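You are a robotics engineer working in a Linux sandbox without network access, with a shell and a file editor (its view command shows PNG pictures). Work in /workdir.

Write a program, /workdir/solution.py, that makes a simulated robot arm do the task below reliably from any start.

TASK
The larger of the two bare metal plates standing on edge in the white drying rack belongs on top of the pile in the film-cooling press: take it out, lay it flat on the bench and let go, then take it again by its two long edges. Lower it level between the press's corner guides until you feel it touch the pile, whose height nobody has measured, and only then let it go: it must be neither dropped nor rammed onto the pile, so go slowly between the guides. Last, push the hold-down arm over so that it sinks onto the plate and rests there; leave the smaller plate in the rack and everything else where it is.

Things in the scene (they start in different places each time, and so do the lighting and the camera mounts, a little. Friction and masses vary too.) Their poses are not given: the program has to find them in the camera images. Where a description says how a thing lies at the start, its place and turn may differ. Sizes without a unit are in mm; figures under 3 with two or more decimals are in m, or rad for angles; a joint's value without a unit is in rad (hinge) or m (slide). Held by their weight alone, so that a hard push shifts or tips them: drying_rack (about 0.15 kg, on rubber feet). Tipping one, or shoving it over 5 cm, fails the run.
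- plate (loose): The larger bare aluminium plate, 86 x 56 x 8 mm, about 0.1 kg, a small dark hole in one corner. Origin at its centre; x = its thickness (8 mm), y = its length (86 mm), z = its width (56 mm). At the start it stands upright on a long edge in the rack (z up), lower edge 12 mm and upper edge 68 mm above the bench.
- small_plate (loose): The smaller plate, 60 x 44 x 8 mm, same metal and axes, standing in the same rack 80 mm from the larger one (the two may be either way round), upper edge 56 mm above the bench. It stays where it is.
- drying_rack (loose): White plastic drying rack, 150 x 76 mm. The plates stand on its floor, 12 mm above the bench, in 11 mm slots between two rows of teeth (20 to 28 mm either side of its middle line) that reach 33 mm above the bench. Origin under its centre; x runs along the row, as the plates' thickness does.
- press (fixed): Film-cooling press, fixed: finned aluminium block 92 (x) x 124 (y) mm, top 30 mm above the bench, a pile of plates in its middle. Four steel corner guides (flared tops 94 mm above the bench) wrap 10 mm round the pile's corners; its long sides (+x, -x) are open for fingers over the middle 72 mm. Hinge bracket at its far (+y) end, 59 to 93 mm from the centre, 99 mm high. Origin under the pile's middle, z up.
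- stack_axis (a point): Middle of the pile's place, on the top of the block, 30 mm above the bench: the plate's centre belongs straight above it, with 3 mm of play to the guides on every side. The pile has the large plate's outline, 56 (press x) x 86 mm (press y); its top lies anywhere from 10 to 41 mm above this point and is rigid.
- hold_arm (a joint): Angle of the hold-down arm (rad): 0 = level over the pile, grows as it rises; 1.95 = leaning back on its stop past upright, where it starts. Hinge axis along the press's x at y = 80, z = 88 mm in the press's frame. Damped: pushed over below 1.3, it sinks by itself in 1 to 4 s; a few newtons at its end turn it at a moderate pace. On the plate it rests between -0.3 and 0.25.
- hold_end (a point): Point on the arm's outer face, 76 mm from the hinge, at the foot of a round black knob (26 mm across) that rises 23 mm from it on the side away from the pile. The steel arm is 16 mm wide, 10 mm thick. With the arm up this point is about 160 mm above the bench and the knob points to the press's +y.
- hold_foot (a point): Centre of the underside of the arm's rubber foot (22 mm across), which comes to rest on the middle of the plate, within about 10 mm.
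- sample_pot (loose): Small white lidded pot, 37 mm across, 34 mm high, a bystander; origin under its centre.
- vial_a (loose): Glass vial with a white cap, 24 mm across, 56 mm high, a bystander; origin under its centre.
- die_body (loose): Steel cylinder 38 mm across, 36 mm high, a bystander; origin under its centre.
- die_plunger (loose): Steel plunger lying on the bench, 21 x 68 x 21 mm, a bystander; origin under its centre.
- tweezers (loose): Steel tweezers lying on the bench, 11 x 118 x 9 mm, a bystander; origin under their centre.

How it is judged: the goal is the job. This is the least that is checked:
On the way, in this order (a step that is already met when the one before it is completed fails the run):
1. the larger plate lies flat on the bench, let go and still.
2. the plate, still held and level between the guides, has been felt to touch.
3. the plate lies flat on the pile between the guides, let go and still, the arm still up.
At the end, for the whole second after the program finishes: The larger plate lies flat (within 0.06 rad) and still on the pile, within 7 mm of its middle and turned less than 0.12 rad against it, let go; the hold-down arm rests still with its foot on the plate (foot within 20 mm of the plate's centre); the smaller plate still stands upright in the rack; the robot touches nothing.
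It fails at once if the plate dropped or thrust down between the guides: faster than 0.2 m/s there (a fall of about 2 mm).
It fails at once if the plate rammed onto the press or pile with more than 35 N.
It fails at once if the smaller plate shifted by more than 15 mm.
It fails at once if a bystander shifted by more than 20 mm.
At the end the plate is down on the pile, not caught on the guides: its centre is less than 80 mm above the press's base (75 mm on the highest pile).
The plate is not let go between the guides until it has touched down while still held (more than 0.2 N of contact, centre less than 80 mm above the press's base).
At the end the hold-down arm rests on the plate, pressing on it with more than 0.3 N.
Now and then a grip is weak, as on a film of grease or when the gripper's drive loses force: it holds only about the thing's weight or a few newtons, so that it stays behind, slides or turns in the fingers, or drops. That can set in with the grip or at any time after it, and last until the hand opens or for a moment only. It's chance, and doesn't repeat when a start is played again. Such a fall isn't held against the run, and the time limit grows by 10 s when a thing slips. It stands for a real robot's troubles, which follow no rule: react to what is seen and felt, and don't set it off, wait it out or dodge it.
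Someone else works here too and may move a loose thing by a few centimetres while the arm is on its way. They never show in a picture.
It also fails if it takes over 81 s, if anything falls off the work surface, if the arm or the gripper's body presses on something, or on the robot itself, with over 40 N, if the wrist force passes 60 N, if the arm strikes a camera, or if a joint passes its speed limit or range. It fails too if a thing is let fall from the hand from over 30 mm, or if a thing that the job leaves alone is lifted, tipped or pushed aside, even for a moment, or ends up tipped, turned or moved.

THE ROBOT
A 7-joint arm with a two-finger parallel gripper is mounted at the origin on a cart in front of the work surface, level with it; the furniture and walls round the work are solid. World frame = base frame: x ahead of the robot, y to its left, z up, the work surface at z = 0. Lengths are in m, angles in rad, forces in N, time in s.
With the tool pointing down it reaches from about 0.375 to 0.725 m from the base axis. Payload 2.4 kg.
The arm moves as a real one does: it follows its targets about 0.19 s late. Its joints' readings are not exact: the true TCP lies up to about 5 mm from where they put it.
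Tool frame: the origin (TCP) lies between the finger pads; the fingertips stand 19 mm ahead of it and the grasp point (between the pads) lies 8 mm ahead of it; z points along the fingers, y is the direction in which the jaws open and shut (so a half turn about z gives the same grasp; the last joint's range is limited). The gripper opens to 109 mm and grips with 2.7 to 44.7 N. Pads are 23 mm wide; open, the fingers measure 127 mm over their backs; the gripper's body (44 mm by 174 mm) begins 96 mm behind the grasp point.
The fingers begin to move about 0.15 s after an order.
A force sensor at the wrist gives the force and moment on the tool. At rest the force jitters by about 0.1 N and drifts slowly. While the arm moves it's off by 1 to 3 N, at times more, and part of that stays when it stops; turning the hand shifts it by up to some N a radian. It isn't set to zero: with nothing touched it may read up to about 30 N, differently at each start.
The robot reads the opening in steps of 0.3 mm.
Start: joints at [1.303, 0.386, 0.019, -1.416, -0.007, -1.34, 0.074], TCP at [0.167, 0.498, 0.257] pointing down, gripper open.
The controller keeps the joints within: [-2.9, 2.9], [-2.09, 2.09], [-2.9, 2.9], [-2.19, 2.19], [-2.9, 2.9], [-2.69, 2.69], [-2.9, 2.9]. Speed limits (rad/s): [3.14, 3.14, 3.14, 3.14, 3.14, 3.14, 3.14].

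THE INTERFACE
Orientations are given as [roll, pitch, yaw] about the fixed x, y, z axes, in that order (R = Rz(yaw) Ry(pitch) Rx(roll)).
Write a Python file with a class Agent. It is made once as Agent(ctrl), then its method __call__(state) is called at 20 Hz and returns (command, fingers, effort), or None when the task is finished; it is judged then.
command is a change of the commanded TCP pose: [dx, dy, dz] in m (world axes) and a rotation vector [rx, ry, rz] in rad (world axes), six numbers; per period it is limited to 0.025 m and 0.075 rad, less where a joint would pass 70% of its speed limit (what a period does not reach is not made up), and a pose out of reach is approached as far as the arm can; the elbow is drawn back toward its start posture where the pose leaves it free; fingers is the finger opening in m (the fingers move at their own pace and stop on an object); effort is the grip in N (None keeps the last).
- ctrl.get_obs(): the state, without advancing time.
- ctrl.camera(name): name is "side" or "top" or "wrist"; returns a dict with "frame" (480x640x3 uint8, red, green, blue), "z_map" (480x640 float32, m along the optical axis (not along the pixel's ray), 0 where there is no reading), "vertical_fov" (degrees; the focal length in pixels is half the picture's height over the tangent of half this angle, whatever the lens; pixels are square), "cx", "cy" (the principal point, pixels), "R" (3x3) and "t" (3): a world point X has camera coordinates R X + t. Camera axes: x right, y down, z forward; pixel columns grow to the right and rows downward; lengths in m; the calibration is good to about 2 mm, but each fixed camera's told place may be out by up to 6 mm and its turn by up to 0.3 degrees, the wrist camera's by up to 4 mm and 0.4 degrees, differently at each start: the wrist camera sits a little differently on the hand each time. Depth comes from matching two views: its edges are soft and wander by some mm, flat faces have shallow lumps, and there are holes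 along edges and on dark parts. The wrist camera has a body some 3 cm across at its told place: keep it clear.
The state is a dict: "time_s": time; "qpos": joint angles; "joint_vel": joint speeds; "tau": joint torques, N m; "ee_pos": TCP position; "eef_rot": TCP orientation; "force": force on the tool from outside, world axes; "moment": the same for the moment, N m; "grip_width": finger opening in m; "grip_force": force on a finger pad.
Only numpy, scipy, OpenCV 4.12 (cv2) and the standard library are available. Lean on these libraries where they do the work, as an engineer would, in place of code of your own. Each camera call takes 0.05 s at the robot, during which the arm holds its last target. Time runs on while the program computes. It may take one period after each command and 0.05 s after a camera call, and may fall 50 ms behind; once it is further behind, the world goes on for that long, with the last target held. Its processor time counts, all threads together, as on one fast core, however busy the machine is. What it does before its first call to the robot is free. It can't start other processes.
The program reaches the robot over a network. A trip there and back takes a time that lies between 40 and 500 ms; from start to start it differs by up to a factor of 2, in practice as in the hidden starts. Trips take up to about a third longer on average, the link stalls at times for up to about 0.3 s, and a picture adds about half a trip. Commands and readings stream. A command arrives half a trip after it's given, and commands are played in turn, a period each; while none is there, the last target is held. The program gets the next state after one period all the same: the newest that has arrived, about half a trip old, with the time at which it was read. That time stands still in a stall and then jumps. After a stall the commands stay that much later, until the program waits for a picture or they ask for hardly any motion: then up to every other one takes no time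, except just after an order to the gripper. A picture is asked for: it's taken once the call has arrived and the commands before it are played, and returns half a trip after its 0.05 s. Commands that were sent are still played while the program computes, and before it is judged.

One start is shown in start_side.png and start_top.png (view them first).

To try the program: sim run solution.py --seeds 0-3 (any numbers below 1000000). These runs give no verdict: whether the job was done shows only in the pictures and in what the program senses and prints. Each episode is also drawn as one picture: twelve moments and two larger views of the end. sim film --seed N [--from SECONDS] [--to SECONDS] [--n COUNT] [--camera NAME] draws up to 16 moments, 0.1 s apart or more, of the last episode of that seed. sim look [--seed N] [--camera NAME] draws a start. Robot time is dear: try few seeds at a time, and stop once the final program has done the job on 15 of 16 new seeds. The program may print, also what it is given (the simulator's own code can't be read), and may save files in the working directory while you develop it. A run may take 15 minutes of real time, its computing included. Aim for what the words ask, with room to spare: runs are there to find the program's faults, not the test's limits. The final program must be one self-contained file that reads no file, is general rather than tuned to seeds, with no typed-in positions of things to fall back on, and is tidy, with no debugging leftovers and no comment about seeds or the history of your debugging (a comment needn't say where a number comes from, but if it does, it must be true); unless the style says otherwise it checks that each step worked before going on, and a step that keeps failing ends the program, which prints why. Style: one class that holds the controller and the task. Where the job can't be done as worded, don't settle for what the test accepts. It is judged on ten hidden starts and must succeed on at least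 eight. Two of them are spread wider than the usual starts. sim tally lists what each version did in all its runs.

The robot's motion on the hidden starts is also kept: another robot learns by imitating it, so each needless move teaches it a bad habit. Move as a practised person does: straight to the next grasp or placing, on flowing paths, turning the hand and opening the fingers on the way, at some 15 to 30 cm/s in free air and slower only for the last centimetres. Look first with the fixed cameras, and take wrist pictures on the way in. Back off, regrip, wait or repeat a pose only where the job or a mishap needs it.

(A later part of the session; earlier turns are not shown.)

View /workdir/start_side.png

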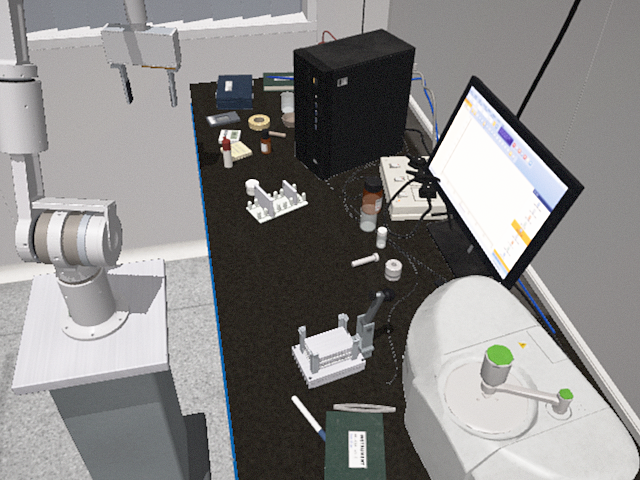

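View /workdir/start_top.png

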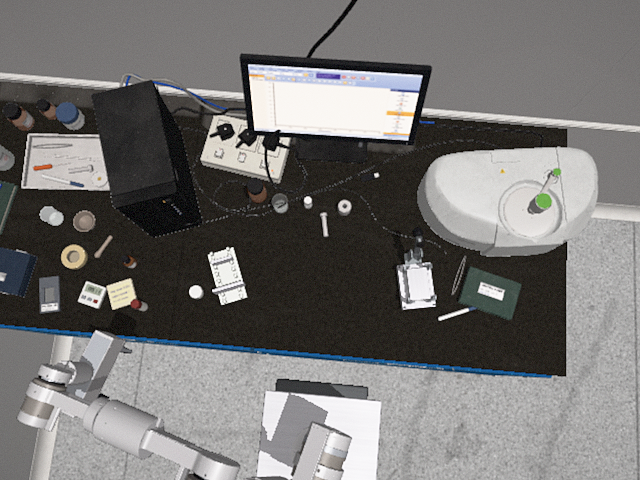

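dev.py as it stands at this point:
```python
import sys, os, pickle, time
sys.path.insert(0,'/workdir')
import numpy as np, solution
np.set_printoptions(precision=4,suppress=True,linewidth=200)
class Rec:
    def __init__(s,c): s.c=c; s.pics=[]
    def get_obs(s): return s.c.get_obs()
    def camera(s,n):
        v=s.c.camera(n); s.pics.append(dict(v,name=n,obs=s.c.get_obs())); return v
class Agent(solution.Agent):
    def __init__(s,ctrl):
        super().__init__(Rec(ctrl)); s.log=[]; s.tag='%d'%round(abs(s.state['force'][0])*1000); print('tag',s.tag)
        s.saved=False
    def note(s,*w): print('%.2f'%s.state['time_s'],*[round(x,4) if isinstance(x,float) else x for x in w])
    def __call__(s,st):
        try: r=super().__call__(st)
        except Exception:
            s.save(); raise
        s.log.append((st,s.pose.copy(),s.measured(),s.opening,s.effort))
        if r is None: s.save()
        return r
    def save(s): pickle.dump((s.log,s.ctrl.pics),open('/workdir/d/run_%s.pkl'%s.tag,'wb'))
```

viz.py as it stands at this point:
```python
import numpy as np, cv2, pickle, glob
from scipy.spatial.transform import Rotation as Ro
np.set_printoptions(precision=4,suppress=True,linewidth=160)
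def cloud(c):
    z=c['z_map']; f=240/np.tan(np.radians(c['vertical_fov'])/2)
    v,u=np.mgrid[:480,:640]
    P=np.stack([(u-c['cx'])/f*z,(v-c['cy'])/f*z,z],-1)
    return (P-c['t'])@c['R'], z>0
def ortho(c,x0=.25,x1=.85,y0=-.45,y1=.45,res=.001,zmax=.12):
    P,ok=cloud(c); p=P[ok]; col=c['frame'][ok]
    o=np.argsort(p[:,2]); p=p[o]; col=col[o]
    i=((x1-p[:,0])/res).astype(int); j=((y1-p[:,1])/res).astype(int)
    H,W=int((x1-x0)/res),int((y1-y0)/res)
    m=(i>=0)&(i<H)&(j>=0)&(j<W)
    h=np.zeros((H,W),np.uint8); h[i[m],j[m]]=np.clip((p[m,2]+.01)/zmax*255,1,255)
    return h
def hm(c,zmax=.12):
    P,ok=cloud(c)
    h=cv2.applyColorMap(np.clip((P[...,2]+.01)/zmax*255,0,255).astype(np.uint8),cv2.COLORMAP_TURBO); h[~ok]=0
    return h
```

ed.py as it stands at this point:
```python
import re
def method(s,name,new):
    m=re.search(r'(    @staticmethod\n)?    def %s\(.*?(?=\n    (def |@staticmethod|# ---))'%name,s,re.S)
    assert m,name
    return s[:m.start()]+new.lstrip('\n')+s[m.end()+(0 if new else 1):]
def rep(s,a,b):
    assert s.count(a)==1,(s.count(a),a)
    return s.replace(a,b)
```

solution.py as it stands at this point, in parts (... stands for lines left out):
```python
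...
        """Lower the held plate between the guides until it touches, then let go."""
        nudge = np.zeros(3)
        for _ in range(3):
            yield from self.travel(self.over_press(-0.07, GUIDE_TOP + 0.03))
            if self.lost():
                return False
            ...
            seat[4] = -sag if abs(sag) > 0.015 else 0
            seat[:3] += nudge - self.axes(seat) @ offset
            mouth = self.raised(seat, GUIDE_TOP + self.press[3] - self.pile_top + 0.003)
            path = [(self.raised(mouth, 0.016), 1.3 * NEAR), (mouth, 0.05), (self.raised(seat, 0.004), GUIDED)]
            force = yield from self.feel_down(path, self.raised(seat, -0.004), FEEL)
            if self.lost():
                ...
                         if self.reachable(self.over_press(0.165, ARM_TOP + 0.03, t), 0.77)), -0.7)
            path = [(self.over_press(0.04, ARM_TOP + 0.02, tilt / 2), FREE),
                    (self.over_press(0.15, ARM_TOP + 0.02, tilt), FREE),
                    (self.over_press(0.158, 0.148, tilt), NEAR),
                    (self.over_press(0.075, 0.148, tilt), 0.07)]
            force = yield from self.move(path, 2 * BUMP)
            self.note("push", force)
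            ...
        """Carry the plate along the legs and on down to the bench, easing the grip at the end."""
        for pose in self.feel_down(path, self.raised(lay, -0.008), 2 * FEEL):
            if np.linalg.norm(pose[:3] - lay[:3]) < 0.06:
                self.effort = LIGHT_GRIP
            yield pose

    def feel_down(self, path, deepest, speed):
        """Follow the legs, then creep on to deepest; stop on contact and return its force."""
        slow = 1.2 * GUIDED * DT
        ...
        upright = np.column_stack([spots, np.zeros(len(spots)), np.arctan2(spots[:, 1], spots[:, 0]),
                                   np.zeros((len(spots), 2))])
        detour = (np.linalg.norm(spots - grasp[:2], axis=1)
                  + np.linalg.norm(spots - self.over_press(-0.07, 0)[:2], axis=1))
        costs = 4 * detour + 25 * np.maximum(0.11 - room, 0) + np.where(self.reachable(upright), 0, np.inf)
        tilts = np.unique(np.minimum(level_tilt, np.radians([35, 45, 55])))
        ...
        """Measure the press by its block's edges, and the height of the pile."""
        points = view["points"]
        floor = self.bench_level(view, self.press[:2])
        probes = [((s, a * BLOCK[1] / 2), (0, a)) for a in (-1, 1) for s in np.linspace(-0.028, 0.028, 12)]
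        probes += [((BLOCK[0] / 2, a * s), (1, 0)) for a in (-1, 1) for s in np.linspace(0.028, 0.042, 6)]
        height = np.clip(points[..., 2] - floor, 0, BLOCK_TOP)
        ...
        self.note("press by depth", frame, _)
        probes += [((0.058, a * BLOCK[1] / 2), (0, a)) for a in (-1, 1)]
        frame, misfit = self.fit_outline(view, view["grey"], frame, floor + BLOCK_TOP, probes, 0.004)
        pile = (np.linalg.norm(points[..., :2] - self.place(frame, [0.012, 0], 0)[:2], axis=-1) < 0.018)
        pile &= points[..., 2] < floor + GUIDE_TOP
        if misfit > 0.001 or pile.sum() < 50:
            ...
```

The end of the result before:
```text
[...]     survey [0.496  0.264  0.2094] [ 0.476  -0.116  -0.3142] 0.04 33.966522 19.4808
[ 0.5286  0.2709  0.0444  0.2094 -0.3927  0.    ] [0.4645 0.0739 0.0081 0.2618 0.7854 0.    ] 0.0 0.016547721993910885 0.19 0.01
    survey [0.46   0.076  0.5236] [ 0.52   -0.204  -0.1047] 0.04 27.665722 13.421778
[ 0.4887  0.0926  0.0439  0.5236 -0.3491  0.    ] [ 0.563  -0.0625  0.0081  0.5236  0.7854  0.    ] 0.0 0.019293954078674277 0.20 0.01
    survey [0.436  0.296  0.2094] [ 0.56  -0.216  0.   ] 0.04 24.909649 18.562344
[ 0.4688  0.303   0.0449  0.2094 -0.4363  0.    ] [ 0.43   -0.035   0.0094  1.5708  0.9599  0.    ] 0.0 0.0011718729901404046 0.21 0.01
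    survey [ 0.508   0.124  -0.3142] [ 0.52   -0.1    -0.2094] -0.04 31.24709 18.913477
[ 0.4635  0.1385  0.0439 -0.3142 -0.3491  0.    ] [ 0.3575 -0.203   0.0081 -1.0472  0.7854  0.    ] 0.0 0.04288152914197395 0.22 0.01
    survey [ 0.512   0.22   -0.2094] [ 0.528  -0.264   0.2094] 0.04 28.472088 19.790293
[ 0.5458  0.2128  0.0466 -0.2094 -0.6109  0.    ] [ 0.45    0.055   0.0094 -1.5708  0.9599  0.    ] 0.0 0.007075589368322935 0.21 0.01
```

```bash
cd /workdir; sim run dev.py --seeds 0
```

```text
seed 0: ran (29.89 s, 0.38 s of it while the program computed)
  peaks (forces smoothed over 0.04 s; joint_speed as a share of its limit): {'wrist_N': 15.35, 'joint_speed': 0.45}
  printed:
    tag 5226
    0.00 survey [0.496  0.264  0.2094] [ 0.476  -0.116  -0.3142] 0.04 33.966522 19.4808
    2.79 camera [-0.0014  0.0019 -0.0029] [[-0.0014  0.0014 -0.0026]
     [-0.0014  0.0024 -0.0031]]
    2.79 ridge [0.039  0.0108] 212
    2.79 ridge [0.0815 0.008 ] 411
    2.79 standing [0.5319 0.2784 1.821 ] [ 0.0008 -0.0005 -0.0009] 0.0 0.0044
    4.29 closed 0.0852 35.0006 [ 0.0001  0.0001 -0.0001 -0.     -0.0003  0.0001]
    4.29 lay [0.4045 0.0539 0.0138 0.2618 0.9599 0.    ] 1.1781 3.3229
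    7.89 touch [1.5383 0.7777 3.1102] [ 0.4047  0.0539  0.0116  0.2604  0.9601 -0.0014] [0.4045 0.0539 0.0058 0.2618 0.9599 0.    ]
    10.94 ridge [0.0175 0.0108] 129
    10.94 face 2292 [0.0808 0.0505] [0.4016 0.0526 0.0079] [-0.0085 -0.0053  0.9999] 0.0028
    10.94 outline [0.4011 0.053  1.84  ] 0.0003
    12.54 closed 0.0553 34.9994 [-0.0002  0.0005 -0.0002  0.0017  0.0007 -0.0005]
    14.45 face 3908 [0.0803 0.0512] [ 0.41   -0.0922  0.1259] [-0.0003 -0.0104  0.9999] 0.0039
    14.45 held [ 0.0005 -0.     -0.0024] [ 0.0011  0.     -0.0024] 0.0021
    14.45 press by depth [ 0.4805 -0.1139 -0.2892] 0.0006
    14.45 press [ 0.4802 -0.1137 -0.2861  0.004 ] 0.0001 0.0654
    16.40 touch [-5.7567  0.9242  5.1143] [ 0.4775 -0.1134  0.0913 -0.2866  0.0055 -0.0005] [ 0.4797 -0.1136  0.067  -0.2861  0.      0.    ]
    16.76 face 4011 [0.0843 0.0516] [ 0.4785 -0.1124  0.0907] [ 0.0084 -0.0104  0.9999] 0.0039
    16.76 seated (array([-0.0017,  0.0013,  0.0172]), array([ 0.0084, -0.0104,  0.9999]))
    18.72 face 3885 [0.0516 0.0792] [ 0.4149 -0.0947  0.1271] [-0.0015 -0.0081  1.    ] 0.0039
    18.72 held [ 0.0005  0.     -0.0024] [ 0.0015  0.     -0.0027] 0.001
    18.72 press by depth [ 0.4799 -0.114  -0.2854] 0.0007
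    18.72 press [ 0.4787 -0.1134 -0.2863  0.0041] 0.0001 0.0653
    22.17 touch [-0.2251 -0.0401  2.6693] [ 0.4766 -0.1129  0.0703 -0.2865 -0.0002  0.0001] [ 0.4767 -0.113   0.0667 -0.2863  0.      0.    ]
    22.38 face 3955 [0.0516 0.0805] [ 0.4774 -0.1124  0.0729] [-0.003  -0.0057  1.    ] 0.0037
    22.38 seated (array([-0.0012,  0.001 , -0.0005]), array([-0.003 , -0.0057,  1.    ]))
    26.18 push None
    28.00 knob 0.131 0.0616
    28.50 knob 0.1313 0.0619
    Done: the plate is on the pile and the hold-down arm rests on it.
seed 0 drawn, picture: /workdir/pics/film_11_0.png
1 run
```

View /workdir/pics/film_11_0.png

```bash
cd /workdir; cat > tr.py <<'E'
from viz import *
import sys
log,pics=pickle.load(open('d/run_%s.pkl'%sys.argv[1],'rb'))
F0=log[0][0]['force']
for a,b in zip(sys.argv[2::2],sys.argv[3::2]):
  for st,p,m,w,e in log:
    if float(a)<=st['time_s']<=float(b): print('%.2f'%st['time_s'],(m[:3]*1e3).round(1),((p-m)[:3]*1e3).round(1),((p-m)[3:]).round(3),(st['force']-F0).round(1),'%.1f %.0f'%(st['grip_width']*1e3,st['grip_force']))
  print()
E
python3 tr.py 5226 6.3 8.6 15.2 16.9 20 22.9 24.6 26.4;  sim film --seed 0 --from 3 --to 10.5 --n 16
```

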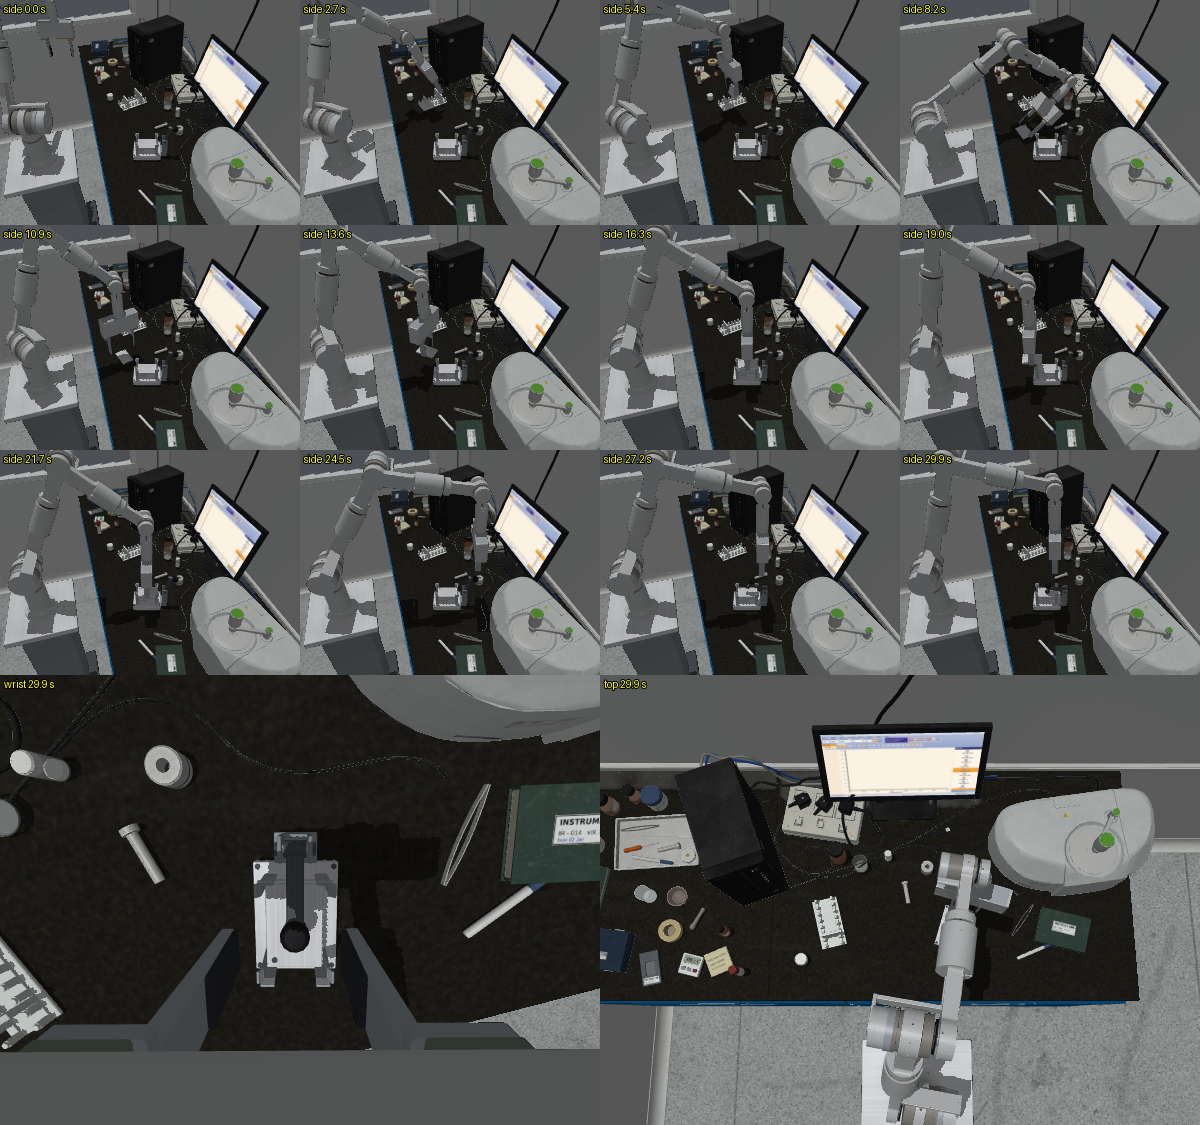

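```text
6.34 [392.   56.5  72.3] [  0.5  -5.8 -24.4] [0.003 0.06  0.004] [-0.3 -2.2 -1.6] 85.9 7
6.39 [390.1  53.9  67.3] [  4.7  -2.6 -22. ] [0.004 0.041 0.003] [-0.1 -1.4 -2.5] 85.9 7
6.44 [389.2  52.1  62.9] [  7.5  -0.3 -20.2] [0.002 0.027 0.002] [-0.6 -0.7 -2.8] 85.9 7
6.49 [389.4  51.2  58.8] [  9.1   1.1 -18.8] [0.    0.018 0.   ] [-1.  -0.8 -2.9] 85.9 7
6.54 [390.2  51.1  55.1] [  9.6   1.6 -17.6] [-0.001  0.012 -0.001] [-0.8 -1.3 -2. ] 85.9 7
6.59 [391.7  51.1  51.8] [  9.3   1.8 -16.7] [-0.001  0.009 -0.001] [-0.3 -0.9 -2.5] 85.9 7
6.64 [393.4  51.4  48.6] [  8.5   1.8 -16. ] [-0.002  0.006 -0.001] [ 0.3 -0.8 -1.8] 85.9 7
6.69 [395.1  51.9  45.7] [  7.5   1.5 -15.4] [-0.002  0.005 -0.001] [ 1.4 -0.4 -1.7] 85.9 7
6.74 [396.7  52.2  42.9] [  6.4   1.3 -14.9] [-0.002  0.003 -0.001] [-0.2 -0.7 -1.6] 85.9 7
6.79 [398.2  52.6  40.2] [  5.3   1.  -14.4] [-0.002  0.003 -0.001] [-0.2 -0.9 -2.1] 85.9 7
6.84 [399.5  52.8  37.7] [  4.3   0.9 -13.9] [-0.002  0.002 -0.001] [ 0.4 -0.8 -1.8] 85.9 7
6.89 [400.5  53.   35.2] [  3.6   0.7 -13.4] [-0.002  0.001 -0.001] [ 0.2 -0.8 -0.8] 85.9 7
6.94 [401.3  53.2  33. ] [  3.1   0.6 -12.7] [-0.001 -0.    -0.001] [ 0.  -0.5 -1.6] 85.9 7
6.99 [402.   53.3  30.7] [  2.5   0.6 -11.6] [-0.001 -0.    -0.001] [ 0.3 -0.7 -1.8] 85.9 7
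7.04 [402.6  53.5  28.4] [  1.9   0.4 -10.1] [-0.001 -0.    -0.001] [ 0.1 -0.9 -1.6] 85.9 7
7.09 [403.   53.6  26.2] [ 1.5  0.3 -8.7] [-0.001 -0.    -0.001] [-0.4 -0.1 -1.6] 85.9 7
7.14 [403.4  53.7  24.1] [ 1.1  0.2 -7.3] [-0.001 -0.    -0.001] [-0.  -0.1 -1. ] 85.9 7
7.19 [403.7  53.8  22.4] [ 0.7  0.1 -6.3] [-0.001 -0.    -0.001] [ 0.3 -0.2 -1.5] 85.9 7
7.24 [404.   53.8  20.9] [ 0.5  0.1 -5.5] [-0.001 -0.    -0.001] [ 0.6 -0.2 -2.6] 85.9 7
7.29 [404.   53.8  19.7] [ 0.5  0.1 -5. ] [-0.    -0.001  0.   ] [ 0.2 -0.4 -1.6] 85.9 7
7.34 [404.   53.7  19.1] [ 0.5  0.1 -5.1] [-0.    -0.002 -0.   ] [ 1.  -0.8  0.1] 85.9 7
7.39 [404.2  53.8  18.2] [ 0.3  0.1 -4.9] [-0.    -0.001 -0.   ] [ 0.6 -0.3  0.7] 85.9 7
7.44 [404.3  53.8  17.3] [ 0.2  0.1 -4.7] [-0.001 -0.001 -0.   ] [ 0.4 -0.3 -0.3] 85.9 7
7.49 [404.4  53.8  16.5] [ 0.1  0.1 -4.6] [-0.001 -0.    -0.   ] [ 0.7 -0.3  0.3] 85.9 7
7.54 [404.5  53.8  15.6] [ 0.   0.1 -4.4] [-0.001 -0.    -0.001] [ 1.   0.3 -0. ] 85.9 7
7.59 [404.6  53.8  14.8] [-0.1  0.1 -4.3] [-0.001  0.    -0.   ] [ 0.8 -0.3 -0.3] 85.9 7
7.64 [404.7  53.9  14.1] [-0.2  0.  -4.3] [-0.001  0.    -0.001] [ 0.8 -0.3 -0.3] 85.9 7
7.69 [404.7  53.9  13.3] [-0.2 -0.1 -4.2] [-0.001  0.    -0.001] [ 0.8 -0.  -0. ] 85.9 7
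7.74 [404.8  53.9  12.5] [-0.3 -0.  -4.1] [-0.001  0.001 -0.001] [ 0.6 -0.  -0.2] 85.9 7
7.79 [404.8  54.   11.9] [-0.3 -0.1 -4.1] [-0.     0.001 -0.   ] [1.2 0.2 0.1] 85.9 7
7.84 [404.7  53.9  11.6] [0. 0. 0.] [0. 0. 0.] [2.3 0.5 3.1] 85.9 9
7.89 [404.7  53.9  11.5] [ 0.  -0.   0.1] [ 0.    -0.001  0.001] [3.5 0.6 5.6] 85.9 10
7.94 [404.6  53.9  11.4] [ 0.1 -0.   0.2] [ 0.    -0.001  0.003] [4.1 0.6 7.7] 85.9 11
7.99 [404.6  53.9  11.4] [ 0.1 -0.   0.2] [-0.    -0.002  0.005] [4.7 0.1 8.2] 85.9 11
8.04 [404.6  54.   11.4] [ 0.1 -0.1  0.2] [-0.    -0.002  0.006] [ 3.9 -0.1  7.4] 85.9 11
8.09 [404.6  53.9  11.5] [ 0.1 -0.   0.2] [-0.    -0.003  0.006] [ 3.8 -0.   7.4] 85.9 11
8.14 [404.6  53.9  11.5] [0.1 0.  0.2] [-0.    -0.003  0.005] [ 2.5 -0.2  7.1] 87.0 4
8.19 [403.9  55.7  11.4] [ 0.8 -1.8  0.2] [-0.002 -0.003 -0.002] [3.5 6.1 9. ] 91.8 5
8.24 [403.1  58.7  11.5] [ 1.6 -4.8  0.4] [-0.006 -0.005 -0.006] [3.2 9.  9.5] 98.2 5
8.29 [402.3  60.8  11.9] [ 2.4 -6.9  1.3] [-0.012 -0.007 -0.014] [ 0.6 10.2  7.4] 104.5 4
8.34 [402.3  60.2  11.9] [ 2.4 -6.3  4.1] [-0.01  -0.007 -0.012] [-0.8  8.   7.1] 107.4 4
8.39 [402.7  59.1  11.6] [ 2.  -5.2  8.6] [-0.01  -0.01  -0.005] [0.4 5.5 6.6] 108.4 4
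8.44 [402.6  59.3  11.7] [ 2.  -5.4 13.4] [-0.023 -0.017 -0.006] [-0.2  5.7  6.4] 108.6 4
8.49 [402.7  59.4  11.7] [ 1.7 -5.5 17.6] [-0.045 -0.03  -0.006] [-0.8  4.5  5.2] 108.9 3
8.54 [402.7  59.4  11.8] [ 1.4 -5.6 20.5] [-0.078 -0.05  -0.006] [-1.2  4.5  4.1] 108.9 3
8.59 [403.5  58.   12.2] [ 0.3 -4.3 21.8] [-0.123 -0.072 -0.005] [ 0.2 -0.5 -2.1] 108.9 0

15.20 [ 453.8 -105.   121.6] [25.7 -8.6 -9.4] [ 0.007  0.001 -0.   ] [ 0.7 -1.5 -1.3] 55.3 35
15.25 [ 461.  -107.   120.8] [ 18.7  -6.6 -11. ] [ 0.005  0.003 -0.   ] [ 0.8 -0.3 -1.4] 55.3 35
15.30 [ 467.7 -109.1  119.9] [ 12.   -4.5 -12.6] [ 0.004  0.006 -0.   ] [ 0.9 -1.3 -1.4] 55.3 35
15.35 [ 472.  -110.7  118.6] [  7.7  -2.9 -13.4] [ 0.003  0.005 -0.   ] [ 1.2 -1.6 -1.9] 55.3 35
15.40 [ 475.  -112.1  116.9] [  4.7  -1.5 -13.5] [ 0.002  0.004 -0.   ] [ 1.1 -1.2 -0.8] 55.3 35
15.45 [ 476.6 -113.2  114.8] [  3.1  -0.4 -12.9] [ 0.003  0.002 -0.   ] [ 1.1 -0.3 -0.7] 55.3 35
15.50 [ 477.7 -114.4  112.6] [  2.    0.9 -11.9] [ 0.004  0.001 -0.   ] [ 0.9 -1.4 -0.7] 55.3 35
15.55 [ 478.4 -115.4  110.5] [  1.3   1.8 -10.7] [0.005 0.001 0.   ] [ 0.2 -2.7 -1.8] 55.3 35
15.60 [ 479.6 -115.3  108.8] [ 0.1  1.7 -9.9] [ 0.005  0.002 -0.   ] [ 1.  -1.6 -1. ] 55.3 35
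15.65 [ 480.9 -115.2  107.1] [-1.2  1.6 -9.1] [ 0.004  0.004 -0.001] [ 2.2 -1.8 -1.7] 55.3 35
15.70 [ 481.1 -115.   105.4] [-1.4  1.4 -8.3] [ 0.003  0.004 -0.   ] [ 0.8 -0.7 -0.8] 55.3 35
15.75 [ 480.9 -114.8  103.7] [-1.2  1.2 -7.5] [ 0.002  0.003 -0.   ] [ 1.3 -1.2 -1.4] 55.3 35
15.80 [ 480.7 -114.6  102.3] [-1.   1.1 -7. ] [ 0.002  0.003 -0.   ] [ 0.6 -0.6 -1.4] 55.3 35
15.85 [ 480.6 -114.4  101.1] [-0.9  0.9 -6.7] [ 0.001  0.002 -0.   ] [ 0.3 -0.8 -1.1] 55.3 35
15.90 [ 480.4 -114.3   99.9] [-0.7  0.8 -6.4] [ 0.001  0.002 -0.   ] [ 0.7 -0.7 -1.4] 55.3 35
15.95 [ 480.4 -114.2   98.8] [-0.7  0.6 -6.3] [ 0.001  0.002 -0.   ] [ 0.7 -0.4 -1.2] 55.3 35
16.00 [ 480.3 -114.2   97.8] [-0.6  0.6 -6.2] [ 0.001  0.001 -0.   ] [ 0.6 -0.8 -0.8] 55.3 35
16.05 [ 479.7 -114.1   96.9] [-0.1  0.5 -6.1] [ 0.001 -0.    -0.   ] [ 0.5 -1.3 -1.1] 55.3 35
16.10 [ 479.1 -113.9   95.9] [ 0.5  0.3 -6. ] [ 0.001 -0.002  0.   ] [ 1.  -0.8 -1.1] 55.3 35
16.15 [ 478.8 -113.8   94.9] [ 0.9  0.3 -6. ] [ 0.001 -0.003  0.   ] [ 0.1 -0.8 -0.8] 55.3 35
16.20 [ 478.5 -113.8   94. ] [ 1.2  0.2 -5.9] [ 0.001 -0.003  0.   ] [-1.1 -0.8  0.1] 55.3 35
16.25 [ 478.1 -113.7   93.1] [ 1.6  0.1 -5.9] [ 0.001 -0.004  0.   ] [-2.1 -0.5  1.7] 55.3 35
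16.30 [ 477.8 -113.6   92.2] [ 1.9  0.  -5.9] [ 0.001 -0.005  0.   ] [-3.4 -0.3  2.4] 55.3 35
16.35 [ 477.5 -113.4   91.3] [0. 0. 0.] [0. 0. 0.] [-5.2  0.1  4. ] 55.3 35
16.40 [ 477.3 -113.2   90.2] [ 0.2 -0.2  1. ] [-0. -0.  0.] [-4.8 -0.3  0.6] 55.3 35
16.40 [ 477.3 -113.2   90.2] [ 0.2 -0.2  1. ] [-0. -0.  0.] [-4.8 -0.3  0.6] 55.3 35
16.50 [ 477.3 -113.    87.9] [ 0.2 -0.4  3.3] [-0.001 -0.001 -0.   ] [-3.9  0.5 -0.8] 55.3 35
16.55 [ 477.2 -112.8   89. ] [ 0.3 -0.6  2.4] [-0.001 -0.002  0.   ] [-4.   0.7 -0.5] 55.3 35
16.81 [ 477.3 -112.9   89.5] [ 0.2 -0.6  2.2] [-0.001 -0.002  0.   ] [-1.  -0.2 -1.8] 55.3 35
16.86 [ 477.3 -112.8   89.9] [ 0.2 -0.6  2.8] [-0.001 -0.002  0.   ] [-0.8 -0.6 -1.5] 55.3 35

20.02 [ 477.4 -113.6  101.7] [-0.8  0.6 -6.6] [ 0.002  0.003 -0.001] [ 0.5 -0.7 -1.7] 55.3 35
20.07 [ 477.3 -113.4  100.5] [-0.6  0.4 -6.3] [ 0.002  0.002 -0.001] [ 1.  -0.8 -1.6] 55.3 35
20.12 [ 477.1 -113.3   99.4] [-0.5  0.3 -6.1] [ 0.001  0.002 -0.001] [ 0.6 -0.9 -1.1] 55.3 35
20.17 [ 477.  -113.2   98.3] [-0.3  0.2 -5.9] [ 0.001  0.002 -0.001] [ 0.7 -1.2 -1. ] 55.3 35
20.22 [ 476.9 -113.1   97.3] [-0.2  0.1 -5.8] [ 0.001  0.001 -0.   ] [ 0.2 -1.2 -1. ] 55.3 35
20.27 [ 476.9 -112.9   96.3] [-0.2 -0.1 -5.7] [ 0.     0.001 -0.   ] [ 0.7 -1.3 -1.3] 55.3 35
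20.32 [ 476.8 -112.8   95.3] [-0.2 -0.2 -5.6] [ 0.     0.001 -0.   ] [ 0.9 -1.1 -1. ] 55.3 35
20.37 [ 476.8 -112.7   94.4] [-0.1 -0.3 -5.6] [-0.     0.001 -0.   ] [ 0.3 -1.7 -0.8] 55.3 35
20.42 [ 476.8 -112.6   93.5] [-0.1 -0.4 -5.6] [-0.     0.001 -0.   ] [ 0.9 -1.  -1.1] 55.3 35
20.47 [ 476.8 -112.6   92.6] [-0.1 -0.4 -5.6] [-0.001  0.001 -0.   ] [ 0.7 -1.2 -1.2] 55.3 35
20.52 [ 476.7 -112.6   91.6] [-0.1 -0.4 -5.5] [-0.001  0.001 -0.   ] [ 0.5 -1.1 -1.1] 55.3 35
20.57 [ 476.7 -112.6   90.7] [-0.  -0.4 -5.5] [-0.001  0.001 -0.   ] [ 0.8 -1.  -1.3] 55.3 35
20.62 [ 476.6 -112.6   89.8] [ 0.  -0.4 -5.5] [-0.001  0.    -0.   ] [ 1.1 -0.8 -1.5] 55.3 35
20.67 [ 476.6 -112.7   88.9] [ 0.  -0.3 -5.5] [-0.  0. -0.] [ 1.  -0.8 -1.6] 55.3 35
20.72 [ 476.6 -112.7   88. ] [ 0.  -0.3 -5.5] [-0.001  0.    -0.   ] [ 0.7 -1.  -1.5] 55.3 35
20.77 [ 476.6 -112.8   87.1] [ 0.  -0.2 -5.5] [-0.  0. -0.] [ 0.2 -0.8 -1.1] 55.3 35
20.82 [ 476.6 -112.8   86.2] [ 0.1 -0.2 -5.5] [-0.  0. -0.] [ 0.3 -1.1 -1.1] 55.3 35
20.87 [ 476.6 -112.8   85.3] [ 0.1 -0.2 -5.5] [-0.  0. -0.] [ 0.6 -1.  -1.2] 55.3 35
20.92 [ 476.5 -112.8   84.4] [ 0.1 -0.2 -5.5] [ 0.  0. -0.] [-0.  -1.  -1.7] 55.3 35
20.97 [ 476.6 -112.8   83.5] [ 0.1 -0.2 -5.5] [-0.  0. -0.] [ 0.8 -1.2 -1.5] 55.3 35
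21.02 [ 476.5 -112.9   82.6] [ 0.1 -0.1 -5.5] [ 0.  0. -0.] [ 0.4 -0.7 -0.9] 55.3 35
21.07 [ 476.6 -112.9   81.7] [ 0.1 -0.1 -5.4] [ 0.  0. -0.] [ 0.7 -1.2 -1. ] 55.3 35
21.12 [ 476.6 -112.8   80.8] [ 0.1 -0.2 -5.3] [ 0.  0. -0.] [ 0.8 -0.7 -1.3] 55.3 35
21.17 [ 476.5 -112.9   79.9] [ 0.1 -0.1 -5.1] [ 0.  0. -0.] [ 0.8 -0.9 -0.8] 55.3 35
21.22 [ 476.6 -112.9   79. ] [ 0.1 -0.1 -4.7] [ 0.  0. -0.] [ 1.3 -1.2 -0.5] 55.3 35
21.27 [ 476.6 -112.9   78.1] [ 0.1 -0.1 -4.2] [ 0.  0. -0.] [ 0.9 -0.7 -0.8] 55.3 35
21.32 [ 476.5 -112.9   77.2] [ 0.1 -0.1 -3.7] [ 0.  0. -0.] [ 0.2 -0.2 -1.5] 55.3 35
21.37 [ 476.5 -112.8   76.4] [ 0.1 -0.2 -3.2] [ 0.  0. -0.] [ 0.4 -0.8 -0.7] 55.3 35
21.42 [ 476.5 -112.9   75.7] [ 0.1 -0.2 -2.9] [ 0.  0. -0.] [ 0.7 -0.4 -0.8] 55.3 35
21.47 [ 476.5 -112.9   75.1] [ 0.1 -0.1 -2.6] [ 0.  0. -0.] [ 0.4 -0.9 -1.4] 55.3 35
21.52 [ 476.6 -112.9   74.6] [ 0.1 -0.2 -2.4] [ 0.  0. -0.] [ 0.5 -0.8 -1.2] 55.3 35
21.57 [ 476.6 -112.9   74.1] [ 0.1 -0.1 -2.3] [ 0.  0. -0.] [ 0.9 -0.4 -1.7] 55.3 35
21.62 [ 476.5 -112.8   73.7] [ 0.1 -0.2 -2.2] [ 0.  0. -0.] [ 0.7 -0.7 -1.5] 55.3 35
21.67 [ 476.5 -112.9   73.3] [ 0.1 -0.1 -2.2] [ 0.  0. -0.] [ 0.8 -0.6 -1.7] 55.3 35
21.72 [ 476.6 -112.9   72.9] [ 0.1 -0.1 -2.2] [ 0.  0. -0.] [ 0.9 -0.8 -1.3] 55.3 35
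21.77 [ 476.6 -112.9   72.6] [ 0.1 -0.1 -2.2] [ 0.  0. -0.] [ 1.  -0.2 -1. ] 55.3 35
21.82 [ 476.6 -112.9   72.2] [ 0.1 -0.1 -2.2] [ 0.  0. -0.] [ 1.2 -0.5 -1.1] 55.3 35
21.87 [ 476.6 -112.8   71.8] [ 0.1 -0.2 -2.1] [ 0.  0. -0.] [ 0.9 -0.8 -0.6] 55.3 35
21.92 [ 476.6 -112.9   71.5] [ 0.1 -0.1 -2.1] [ 0.  0. -0.] [ 0.6 -0.8 -0.5] 55.3 35
21.97 [ 476.6 -112.9   71.2] [ 0.1 -0.1 -2.2] [ 0.  0. -0.] [ 0.5 -0.7 -0.9] 55.3 35
22.02 [ 476.6 -112.8   70.8] [ 0.1 -0.2 -2.1] [ 0.  0. -0.] [ 0.7 -0.8 -1.2] 55.3 35
22.07 [ 476.5 -112.9   70.4] [ 0.1 -0.1 -2.1] [ 0.  0. -0.] [ 0.8 -0.8 -0.3] 55.3 35
22.12 [ 476.6 -112.9   70.3] [0. 0. 0.] [0. 0. 0.] [ 0.7 -0.7  1.5] 55.3 35
22.17 [ 476.5 -112.8   70.3] [ 0. -0.  0.] [-0. -0.  0.] [ 0.4 -0.8  3.2] 55.3 35
22.22 [ 476.5 -112.9   70.2] [0.1 0.  0.1] [ 0.    -0.     0.001] [ 0.6 -0.9  5.2] 55.3 35
22.43 [ 476.6 -112.8   70.2] [ 0.  -0.   0.1] [-0.    -0.     0.001] [ 0.7 -0.6  6.9] 55.3 35
22.48 [ 476.5 -112.8   70.2] [ 0.  -0.   0.1] [-0.    -0.     0.001] [ 1.  -0.7  6.6] 55.3 35
22.52 [ 476.5 -112.8   70.2] [ 0.  -0.   0.1] [-0.    -0.     0.001] [ 0.6 -0.7  6.5] 55.3 35
22.57 [ 476.5 -112.8   70.2] [ 0.  -0.   0.1] [ 0.    -0.     0.001] [ 0.4 -0.6  6.6] 55.3 35
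22.62 [ 476.6 -112.5   70. ] [-0.  -0.3  0.4] [ 0. -0.  0.] [ 0.3 -0.6 -0.2] 57.1 0
22.68 [ 476.6 -112.5   69.8] [-0.  -0.3  0.5] [0.001 0.    0.   ] [ 0.5 -1.4  0.3] 62.5 0
22.73 [ 476.6 -112.4   69.7] [-0.  -0.4  0.9] [0.001 0.    0.   ] [ 0.6 -1.1 -0.7] 69.1 0
22.77 [ 476.6 -112.4   69.6] [-0.1 -0.5  1.9] [0.001 0.    0.   ] [ 0.8 -1.  -0.7] 75.5 0
22.82 [ 476.7 -112.5   69.7] [-0.1 -0.4  4.1] [0. 0. 0.] [ 0.9 -0.3 -0.4] 78.5 0
22.88 [ 476.7 -112.5   69.7] [-0.1 -0.3  7.8] [0. 0. 0.] [ 0.7 -0.4 -0. ] 79.6 0

24.62 [ 616.1 -153.   198.8] [ 12.   -4.4 -35.2] [-0.001  0.007 -0.001] [ 1.6 -0.9  0.8] 0.5 0
24.68 [ 619.2 -155.4  194.2] [  9.3  -2.1 -36. ] [ 0.001  0.005 -0.   ] [ 0.2 -0.5  0.6] 0.5 0
24.73 [ 621.7 -156.8  188.9] [  6.6  -0.7 -35.2] [0.002 0.004 0.   ] [-1.1 -1.1  0.2] 0.5 0
24.77 [ 624.2 -156.8  183.6] [  3.   -0.3 -33.1] [ 0.002  0.004 -0.001] [-0.1 -1.   0.2] 0.5 0
24.82 [ 626.8 -157.3  178.3] [ -1.8   0.8 -29.5] [ 0.001  0.006 -0.001] [ 1.3 -1.  -1.1] 0.5 0
24.88 [ 627.8 -157.3  172.3] [ -5.7   1.7 -24.2] [ 0.001  0.005 -0.001] [ 0.3 -0.3  0.2] 0.5 0
24.93 [ 628.3 -157.3  166.4] [ -9.4   2.7 -18.4] [ 0.001  0.004 -0.001] [ 0.6 -0.6 -0.6] 0.5 0
24.98 [ 628.2 -157.2  161.1] [-12.7   3.5 -13.1] [ 0.     0.003 -0.001] [ 0.7 -1.4 -0.6] 0.5 0
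25.02 [ 627.4 -157.   156.7] [-15.3   4.3  -8.7] [ 0.     0.002 -0.001] [ 1.1 -1.4 -1.2] 0.5 0
25.07 [ 626.1 -156.6  153.1] [-17.3   4.9  -5.1] [-0.     0.001 -0.001] [ 1.2 -0.7  0.1] 0.5 0
25.12 [ 623.8 -156.2  149.3] [-18.4   5.5  -1.3] [-0.    -0.002 -0.   ] [ 0.5 -1.4 -1.1] 0.5 0
25.18 [ 620.9 -155.7  147.2] [-18.8   5.9   0.8] [ 0.    -0.004 -0.   ] [ 0.3 -1.5 -0.6] 0.5 0
25.23 [ 618.  -155.2  146.6] [-19.3   6.5   1.4] [ 0.001 -0.004  0.   ] [ 1.3 -2.1 -0.2] 0.5 0
25.27 [ 615.3 -154.5  146.6] [-20.    6.7   1.4] [ 0.001 -0.002  0.   ] [ 1.1 -1.4  0.5] 0.5 2
25.32 [ 614.3 -154.1  147.6] [-22.3   7.4   0.4] [-0.002  0.005  0.   ] [ 5.1 -2.5  1.8] 0.5 2
25.38 [ 612.5 -153.6  149. ] [-23.8   7.8  -1. ] [-0.002  0.01   0.001] [ 7.4 -3.   4.8] 0.5 4
25.43 [ 610.5 -153.   150.5] [-25.2   8.2  -2.5] [-0.003  0.014  0.002] [ 8.7 -2.6  5.9] 0.5 4
25.48 [ 608.6 -152.4  151.8] [-26.7   8.6  -3.8] [-0.005  0.019  0.004] [10.3 -3.3  8.9] 0.5 5
25.52 [ 606.5 -151.8  153.2] [-27.9   9.   -5.2] [-0.006  0.023  0.005] [10.9 -4.6 10.2] 0.5 5
25.57 [ 604.2 -151.1  154.4] [-29.    9.3  -6.4] [-0.006  0.026  0.004] [10.9 -4.1 10.3] 0.5 5
25.62 [ 601.3 -150.3  154.9] [-29.5   9.4  -6.9] [-0.005  0.027  0.004] [ 9.9 -3.8 10.8] 0.5 5
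25.68 [ 597.6 -149.3  154.7] [-29.1   9.5  -6.7] [-0.004  0.026  0.003] [ 9.6 -3.1 10.7] 0.5 5
25.73 [ 592.8 -148.   153.7] [-27.7   9.1  -5.7] [-0.004  0.023  0.004] [ 8.4 -3.3  9.3] 0.5 5
25.77 [ 587.8 -146.6  152.7] [-26.    8.7  -4.7] [-0.004  0.018  0.004] [ 6.6 -2.2  7.8] 0.5 3
25.82 [ 583.8 -145.4  152. ] [-25.3   8.5  -4. ] [-0.001  0.016  0.004] [ 6.5 -2.8  6.5] 0.5 3
25.88 [ 579.9 -144.3  151.5] [-24.3   8.3  -3.5] [-0.004  0.014  0.004] [ 5.9 -2.6  6. ] 0.5 3
25.93 [ 575.8 -143.2  151. ] [-22.6   7.8  -3. ] [-0.004  0.012  0.004] [ 5.3 -2.4  5.2] 0.5 2
25.98 [ 571.8 -142.   150.6] [-20.1   7.1  -2.6] [-0.003  0.01   0.003] [ 3.8 -1.9  4.8] 0.5 2
26.02 [ 567.8 -140.8  150.1] [-16.9   6.1  -2.1] [-0.003  0.008  0.003] [ 3.9 -2.3  4. ] 0.5 2
26.07 [ 563.7 -139.6  149.5] [-13.    5.   -1.5] [-0.002  0.005  0.002] [ 3.7 -2.7  3.8] 0.5 2
26.12 [ 559.8 -138.4  148.9] [-9.2  3.8 -0.9] [-0.002  0.003  0.002] [ 3.7 -2.7  3.2] 0.5 1
26.18 [ 556.4 -137.3  148.3] [-5.8  2.7 -0.1] [-0.001  0.     0.002] [ 2.1 -2.   1.3] 0.5 1
26.23 [ 553.6 -136.4  147.8] [-3.   1.8  1.4] [-0.    -0.002  0.001] [ 0.9 -2.3  0.9] 0.5 1
26.27 [ 551.7 -135.   147.2] [-1.1  0.5  4.2] [ 0.001 -0.003 -0.001] [ 0.2 -2.2 -0.1] 0.5 0
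26.32 [ 550.5 -134.   146.9] [ 0.1 -0.6  8.3] [ 0.001 -0.005 -0.002] [ 0.3 -1.  -0.3] 0.5 0
26.38 [ 549.7 -133.3  146.9] [ 0.9 -1.3 13.3] [ 0.    -0.006 -0.002] [ 0.8 -1.6 -0. ] 0.5 0

picture: /workdir/pics/part_0_0.png
```

View /workdir/pics/part_0_0.png

```bash
cd /workdir; python3 - <<'E'
from ed import *
s=open('solution.py').read()
s=rep(s,'self.travel(self.over_press(-0.07, GUIDE_TOP + 0.03))','self.travel(self.over_press(-0.03, GUIDE_TOP + 0.03))')
s=rep(s,'self.over_press(-0.07, 0)','self.over_press(-0.03, 0)')
s=rep(s,'np.linspace(-0.028, 0.028, 12)]','np.linspace(0.002, 0.022, 10)]')
s=rep(s,'self.place(frame, [0.012, 0], 0)[:2], axis=-1) < 0.018','self.place(frame, [0.025, 0], 0)[:2], axis=-1) < 0.012')
s=rep(s,'''                self.effort = LIGHT_GRIP
            yield pose
''','''                self.effort = LIGHT_GRIP
            yield pose
        self.pose[2] += 0  # X
''').replace("        self.pose[2] += 0  # X\n","        yield self.raised(self.pose, 0.001)  # so that the fingertips do not scrape as they open\n        yield from self.wait(0.15)\n")
s=rep(s,'''                    (self.over_press(0.158, 0.148, tilt), NEAR),
                    (self.over_press(0.075, 0.148, tilt), 0.07)]''','''                    (self.over_press(0.155, self.floor + 0.142, tilt), NEAR),
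                    (self.over_press(0.140, self.floor + 0.142, tilt), 0.06),
                    (self.over_press(0.115, self.floor + 0.152, tilt), 0.06),
                    (self.over_press(0.075, self.floor + 0.153, tilt), 0.06)]''')
s=rep(s,'1.3 * NEAR), (mouth, 0.05)','0.08), (mouth, 0.04)')
open('solution.py','w').write(s)
E
sim run dev.py --seeds 6,24,33
```

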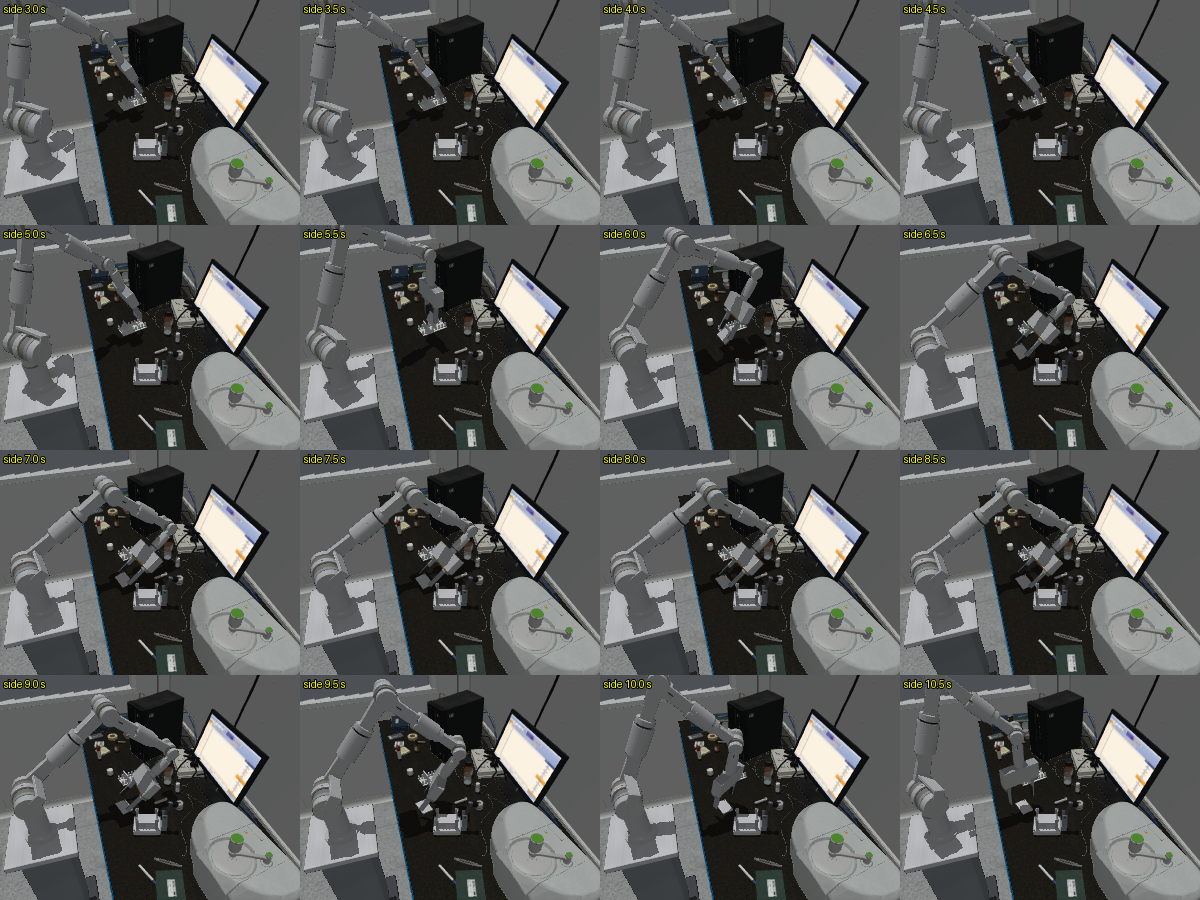

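```text
seed 6: ran (28.34 s, 0.33 s of it while the program computed)
  peaks (forces smoothed over 0.04 s; joint_speed as a share of its limit): {'wrist_N': 12.6, 'joint_speed': 0.48}
  printed:
    tag 5094
    0.00 survey [0.436  0.296  0.2094] [ 0.56  -0.216  0.   ] 0.04 24.909649 18.562344
    2.60 camera [-0.      0.0007 -0.002 ] [[ 0.0001  0.0006 -0.0023]
     [-0.0002  0.0007 -0.0018]]
    2.60 ridge [0.0826 0.0087] 420
    2.60 standing [0.4742 0.3132 1.8067] [ 0.0002  0.0006 -0.0067] 0.0 0.0027
    4.15 closed 0.0852 34.999 [ 0.0003  0.     -0.0004  0.0006  0.0001 -0.    ]
    4.15 lay [ 0.51   -0.035   0.0121  1.5708  0.9599  0.    ] 1.1345 3.4608
    8.22 touch [-1.4285  1.9979  4.0849] [ 0.51   -0.0346  0.0122  1.5693  0.9622 -0.0012] [ 0.51   -0.035   0.0041  1.5708  0.9599  0.    ]
    11.56 ridge [0.0761 0.019 ] 1546
    11.56 face 2377 [0.0526 0.0825] [ 0.5099 -0.0388  0.0079] [-0.002   0.0015  1.    ] 0.0031
    11.56 outline [ 0.5093 -0.0395  0.0002] 0.0002
    13.11 closed 0.0556 35.0014 [-0.0005 -0.0014 -0.0004 -0.0028  0.0018  0.0001]
    14.90 face 4055 [0.0526 0.0802] [ 0.5309 -0.2173  0.1275] [-0.003  -0.0028  1.    ] 0.0034
    14.90 held [ 0.0004 -0.     -0.0026] [ 0.0014  0.     -0.0036] -0.0029
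    14.90 press by depth [ 0.561  -0.2135 -0.0689] 0.001
    14.90 press [ 0.5602 -0.2138 -0.07    0.0034] 0.0001 0.071
    18.20 touch [0.2074 0.4252 3.4627] [ 0.5597 -0.2144  0.0753 -0.0715  0.0003 -0.0007] [ 0.5598 -0.2138  0.0708 -0.07    0.      0.    ]
    18.56 face 4184 [0.0529 0.0853] [ 0.5594 -0.2147  0.0787] [-0.0021 -0.0007  1.    ] 0.0037
    18.56 seated (array([-0.0008, -0.0009,  0.0003]), array([-0.0021, -0.0007,  1.    ]))
    22.51 push None
    24.27 knob 0.1448 0.0704
    24.81 knob 0.14 0.0656
    25.35 knob 0.1459 0.0715
    25.88 knob 0.1428 0.0684
    26.42 knob 0.1416 0.0672
    26.95 knob 0.1425 0.0681
    Done: the plate is on the pile and the hold-down arm rests on it.
seed 24: ran (41.57 s, 0.42 s of it while the program computed)
  peaks (forces smoothed over 0.04 s; joint_speed as a share of its limit): {'wrist_N': 12.56, 'joint_speed': 0.39}
  printed:
    tag 1796
    0.00 survey [0.472  0.276  0.4189] [ 0.52 -0.24  0.  ] 0.04 22.487167 9.981094
    2.58 camera [ 0.0036 -0.0027  0.0014] [[ 0.0039 -0.0029  0.0016]
     [ 0.0034 -0.0024  0.0013]]
    2.58 ridge [0.0823 0.0086] 413
    2.58 standing [0.5174 0.2878 1.9644] [0.     0.0005 0.0052] 0.0001 0.0039
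    4.13 closed 0.0854 35.0006 [ 0.0004  0.0002 -0.0003  0.0001 -0.0004 -0.0004]
    4.13 lay [ 0.4339 -0.0555  0.0133  1.309   0.9599  0.    ] 1.2217 3.5914
    4.45 touch [-1.6143 -0.8522  6.0699] [ 0.5118  0.2859  0.0474  0.3989 -0.3498 -0.0007] [ 0.4339 -0.0555  0.0053  1.309   0.9599  0.    ]
    6.06 ridge [0.0817 0.0088] 433
    6.06 standing [0.5177 0.2887 1.9677] [ 0.0004  0.0002 -0.0006] 0.0 0.0039
    7.61 closed 0.0852 34.9998 [ 0.0008 -0.0013  0.0004 -0.0031 -0.0006  0.0009]
    7.61 lay [ 0.4339 -0.0555  0.0134  1.309   0.9599  0.    ] 1.1781 3.5276
    11.53 touch [-0.404   1.6826  3.5364] [ 0.4343 -0.0563  0.0117  1.3033  0.9611 -0.0048] [ 0.4339 -0.0555  0.0054  1.309   0.9599  0.    ]
    14.88 face 2244 [0.0512 0.0803] [ 0.434  -0.0615  0.008 ] [-0.005   0.0015  1.    ] 0.0033
    14.88 outline [ 0.4331 -0.0614 -0.2609] 0.0002
    16.48 closed 0.0553 35.0001 [-0.0002 -0.0006 -0.0002 -0.0019  0.0008  0.0001]
    18.28 face 3835 [0.0801 0.052 ] [ 0.49   -0.2398  0.1269] [-0.0052 -0.0026  1.    ] 0.0041
    18.28 held [ 0.0001 -0.     -0.0024] [ 0.0006  0.     -0.0029] -0.0052
    18.28 press by depth [ 0.5282 -0.2503  0.0058] 0.0005
    18.28 press [ 0.5272 -0.25    0.0085  0.0042] 0.0001 0.0584
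    22.63 touch [-0.4565  0.339   3.5585] [ 0.5273 -0.2504  0.0636  0.0071  0.0005 -0.0007] [ 0.5272 -0.25    0.0598  0.0085  0.      0.    ]
    23.02 face 3970 [0.052  0.0843] [ 0.5265 -0.2498  0.0665] [-0.0045  0.0003  1.    ] 0.0042
    23.02 seated (array([-0.0007,  0.0002, -0.0001]), array([-0.0045,  0.0003,  1.    ]))
    27.07 push None
    28.68 knob 0.1612 0.0985
    29.18 knob 0.1617 0.099
    31.82 push None
    33.42 knob 0.1622 0.0996
    33.92 knob 0.1623 0.0996
    36.57 push None
    38.17 knob 0.1628 0.1001
    38.67 knob 0.1616 0.0989
    39.17 knob 0.1635 0.1009
    39.67 knob 0.1625 0.0998
    40.17 knob 0.1633 0.1007
    Stopped: the hold-down arm does not come down
seed 33: ran (35.8 s, 0.28 s of it while the program computed)
  peaks (forces smoothed over 0.04 s; joint_speed as a share of its limit): {'wrist_N': 13.09, 'joint_speed': 0.4}
  printed:
    tag 685
    0.00 survey [0.552  0.26   0.2094] [ 0.536  -0.272  -0.1047] -0.04 29.658009 19.936249
    2.69 camera [ 0.0046  0.0007 -0.0006] [[ 0.0043  0.0003 -0.0005]
     [ 0.0049  0.001  -0.0006]]
    2.69 ridge [0.082  0.0086] 431
    2.69 standing [0.515  0.2533 1.7564] [ 0.0006 -0.0005  0.0063] 0.0001 0.0034
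    4.24 closed 0.0852 35.0004 [ 0.0003  0.0001 -0.0002 -0.0001 -0.0004  0.    ]
    4.24 lay [ 0.4939 -0.0755  0.0128  1.309   0.9599  0.    ] 1.1781 3.4543
    7.93 touch [0.6572 0.1678 2.5925] [ 0.494  -0.0752  0.0195  1.304   0.9616 -0.0052] [ 0.4939 -0.0755  0.0048  1.309   0.9599  0.    ]
    11.58 face 2336 [0.0516 0.082 ] [ 0.493  -0.0791  0.0079] [-0.0066 -0.0023  1.    ] 0.0032
    11.58 outline [ 0.4927 -0.0789 -0.2755] 0.0001
    13.19 closed 0.0556 34.9971 [-0.0004 -0.0007 -0.0007 -0.0017  0.0021 -0.0003]
    14.88 face 3933 [0.0811 0.0516] [ 0.506  -0.2685  0.1275] [-0.0077 -0.0033  1.    ] 0.0042
    14.88 held [ 0.0002 -0.     -0.0029] [ 0.0005  0.     -0.0032] -0.0066
    14.88 press by depth [ 0.5384 -0.2694 -0.154 ] 0.0009
    14.88 press [ 0.5385 -0.27   -0.15    0.0043] 0.0001 0.059
    18.68 touch [0.0555 0.3263 2.9827] [ 0.5385 -0.2705  0.0636 -0.1488  0.0008 -0.0005] [ 0.5383 -0.27    0.06   -0.15    0.      0.    ]
    18.87 face 4060 [0.0849 0.0526] [ 0.5386 -0.2701  0.0667] [-0.004  -0.0008  1.    ] 0.004
    18.87 seated (array([ 0.    , -0.0001, -0.0006]), array([-0.004 , -0.0008,  1.    ]))
    22.93 push None
    24.52 knob 0.1983 0.1351
    25.01 knob 0.1985 0.1352
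    27.66 push None
    29.25 knob 0.1986 0.1353
    29.74 knob 0.1984 0.1351
    32.39 push None
    33.98 knob 0.1984 0.1352
    34.47 knob 0.1987 0.1355
    Stopped: the hold-down arm does not come down
seed 6 drawn, picture: /workdir/pics/film_14_6.png
seed 24 drawn, picture: /workdir/pics/film_14_24.png
seed 33 drawn, picture: /workdir/pics/film_14_33.png
3 run
```

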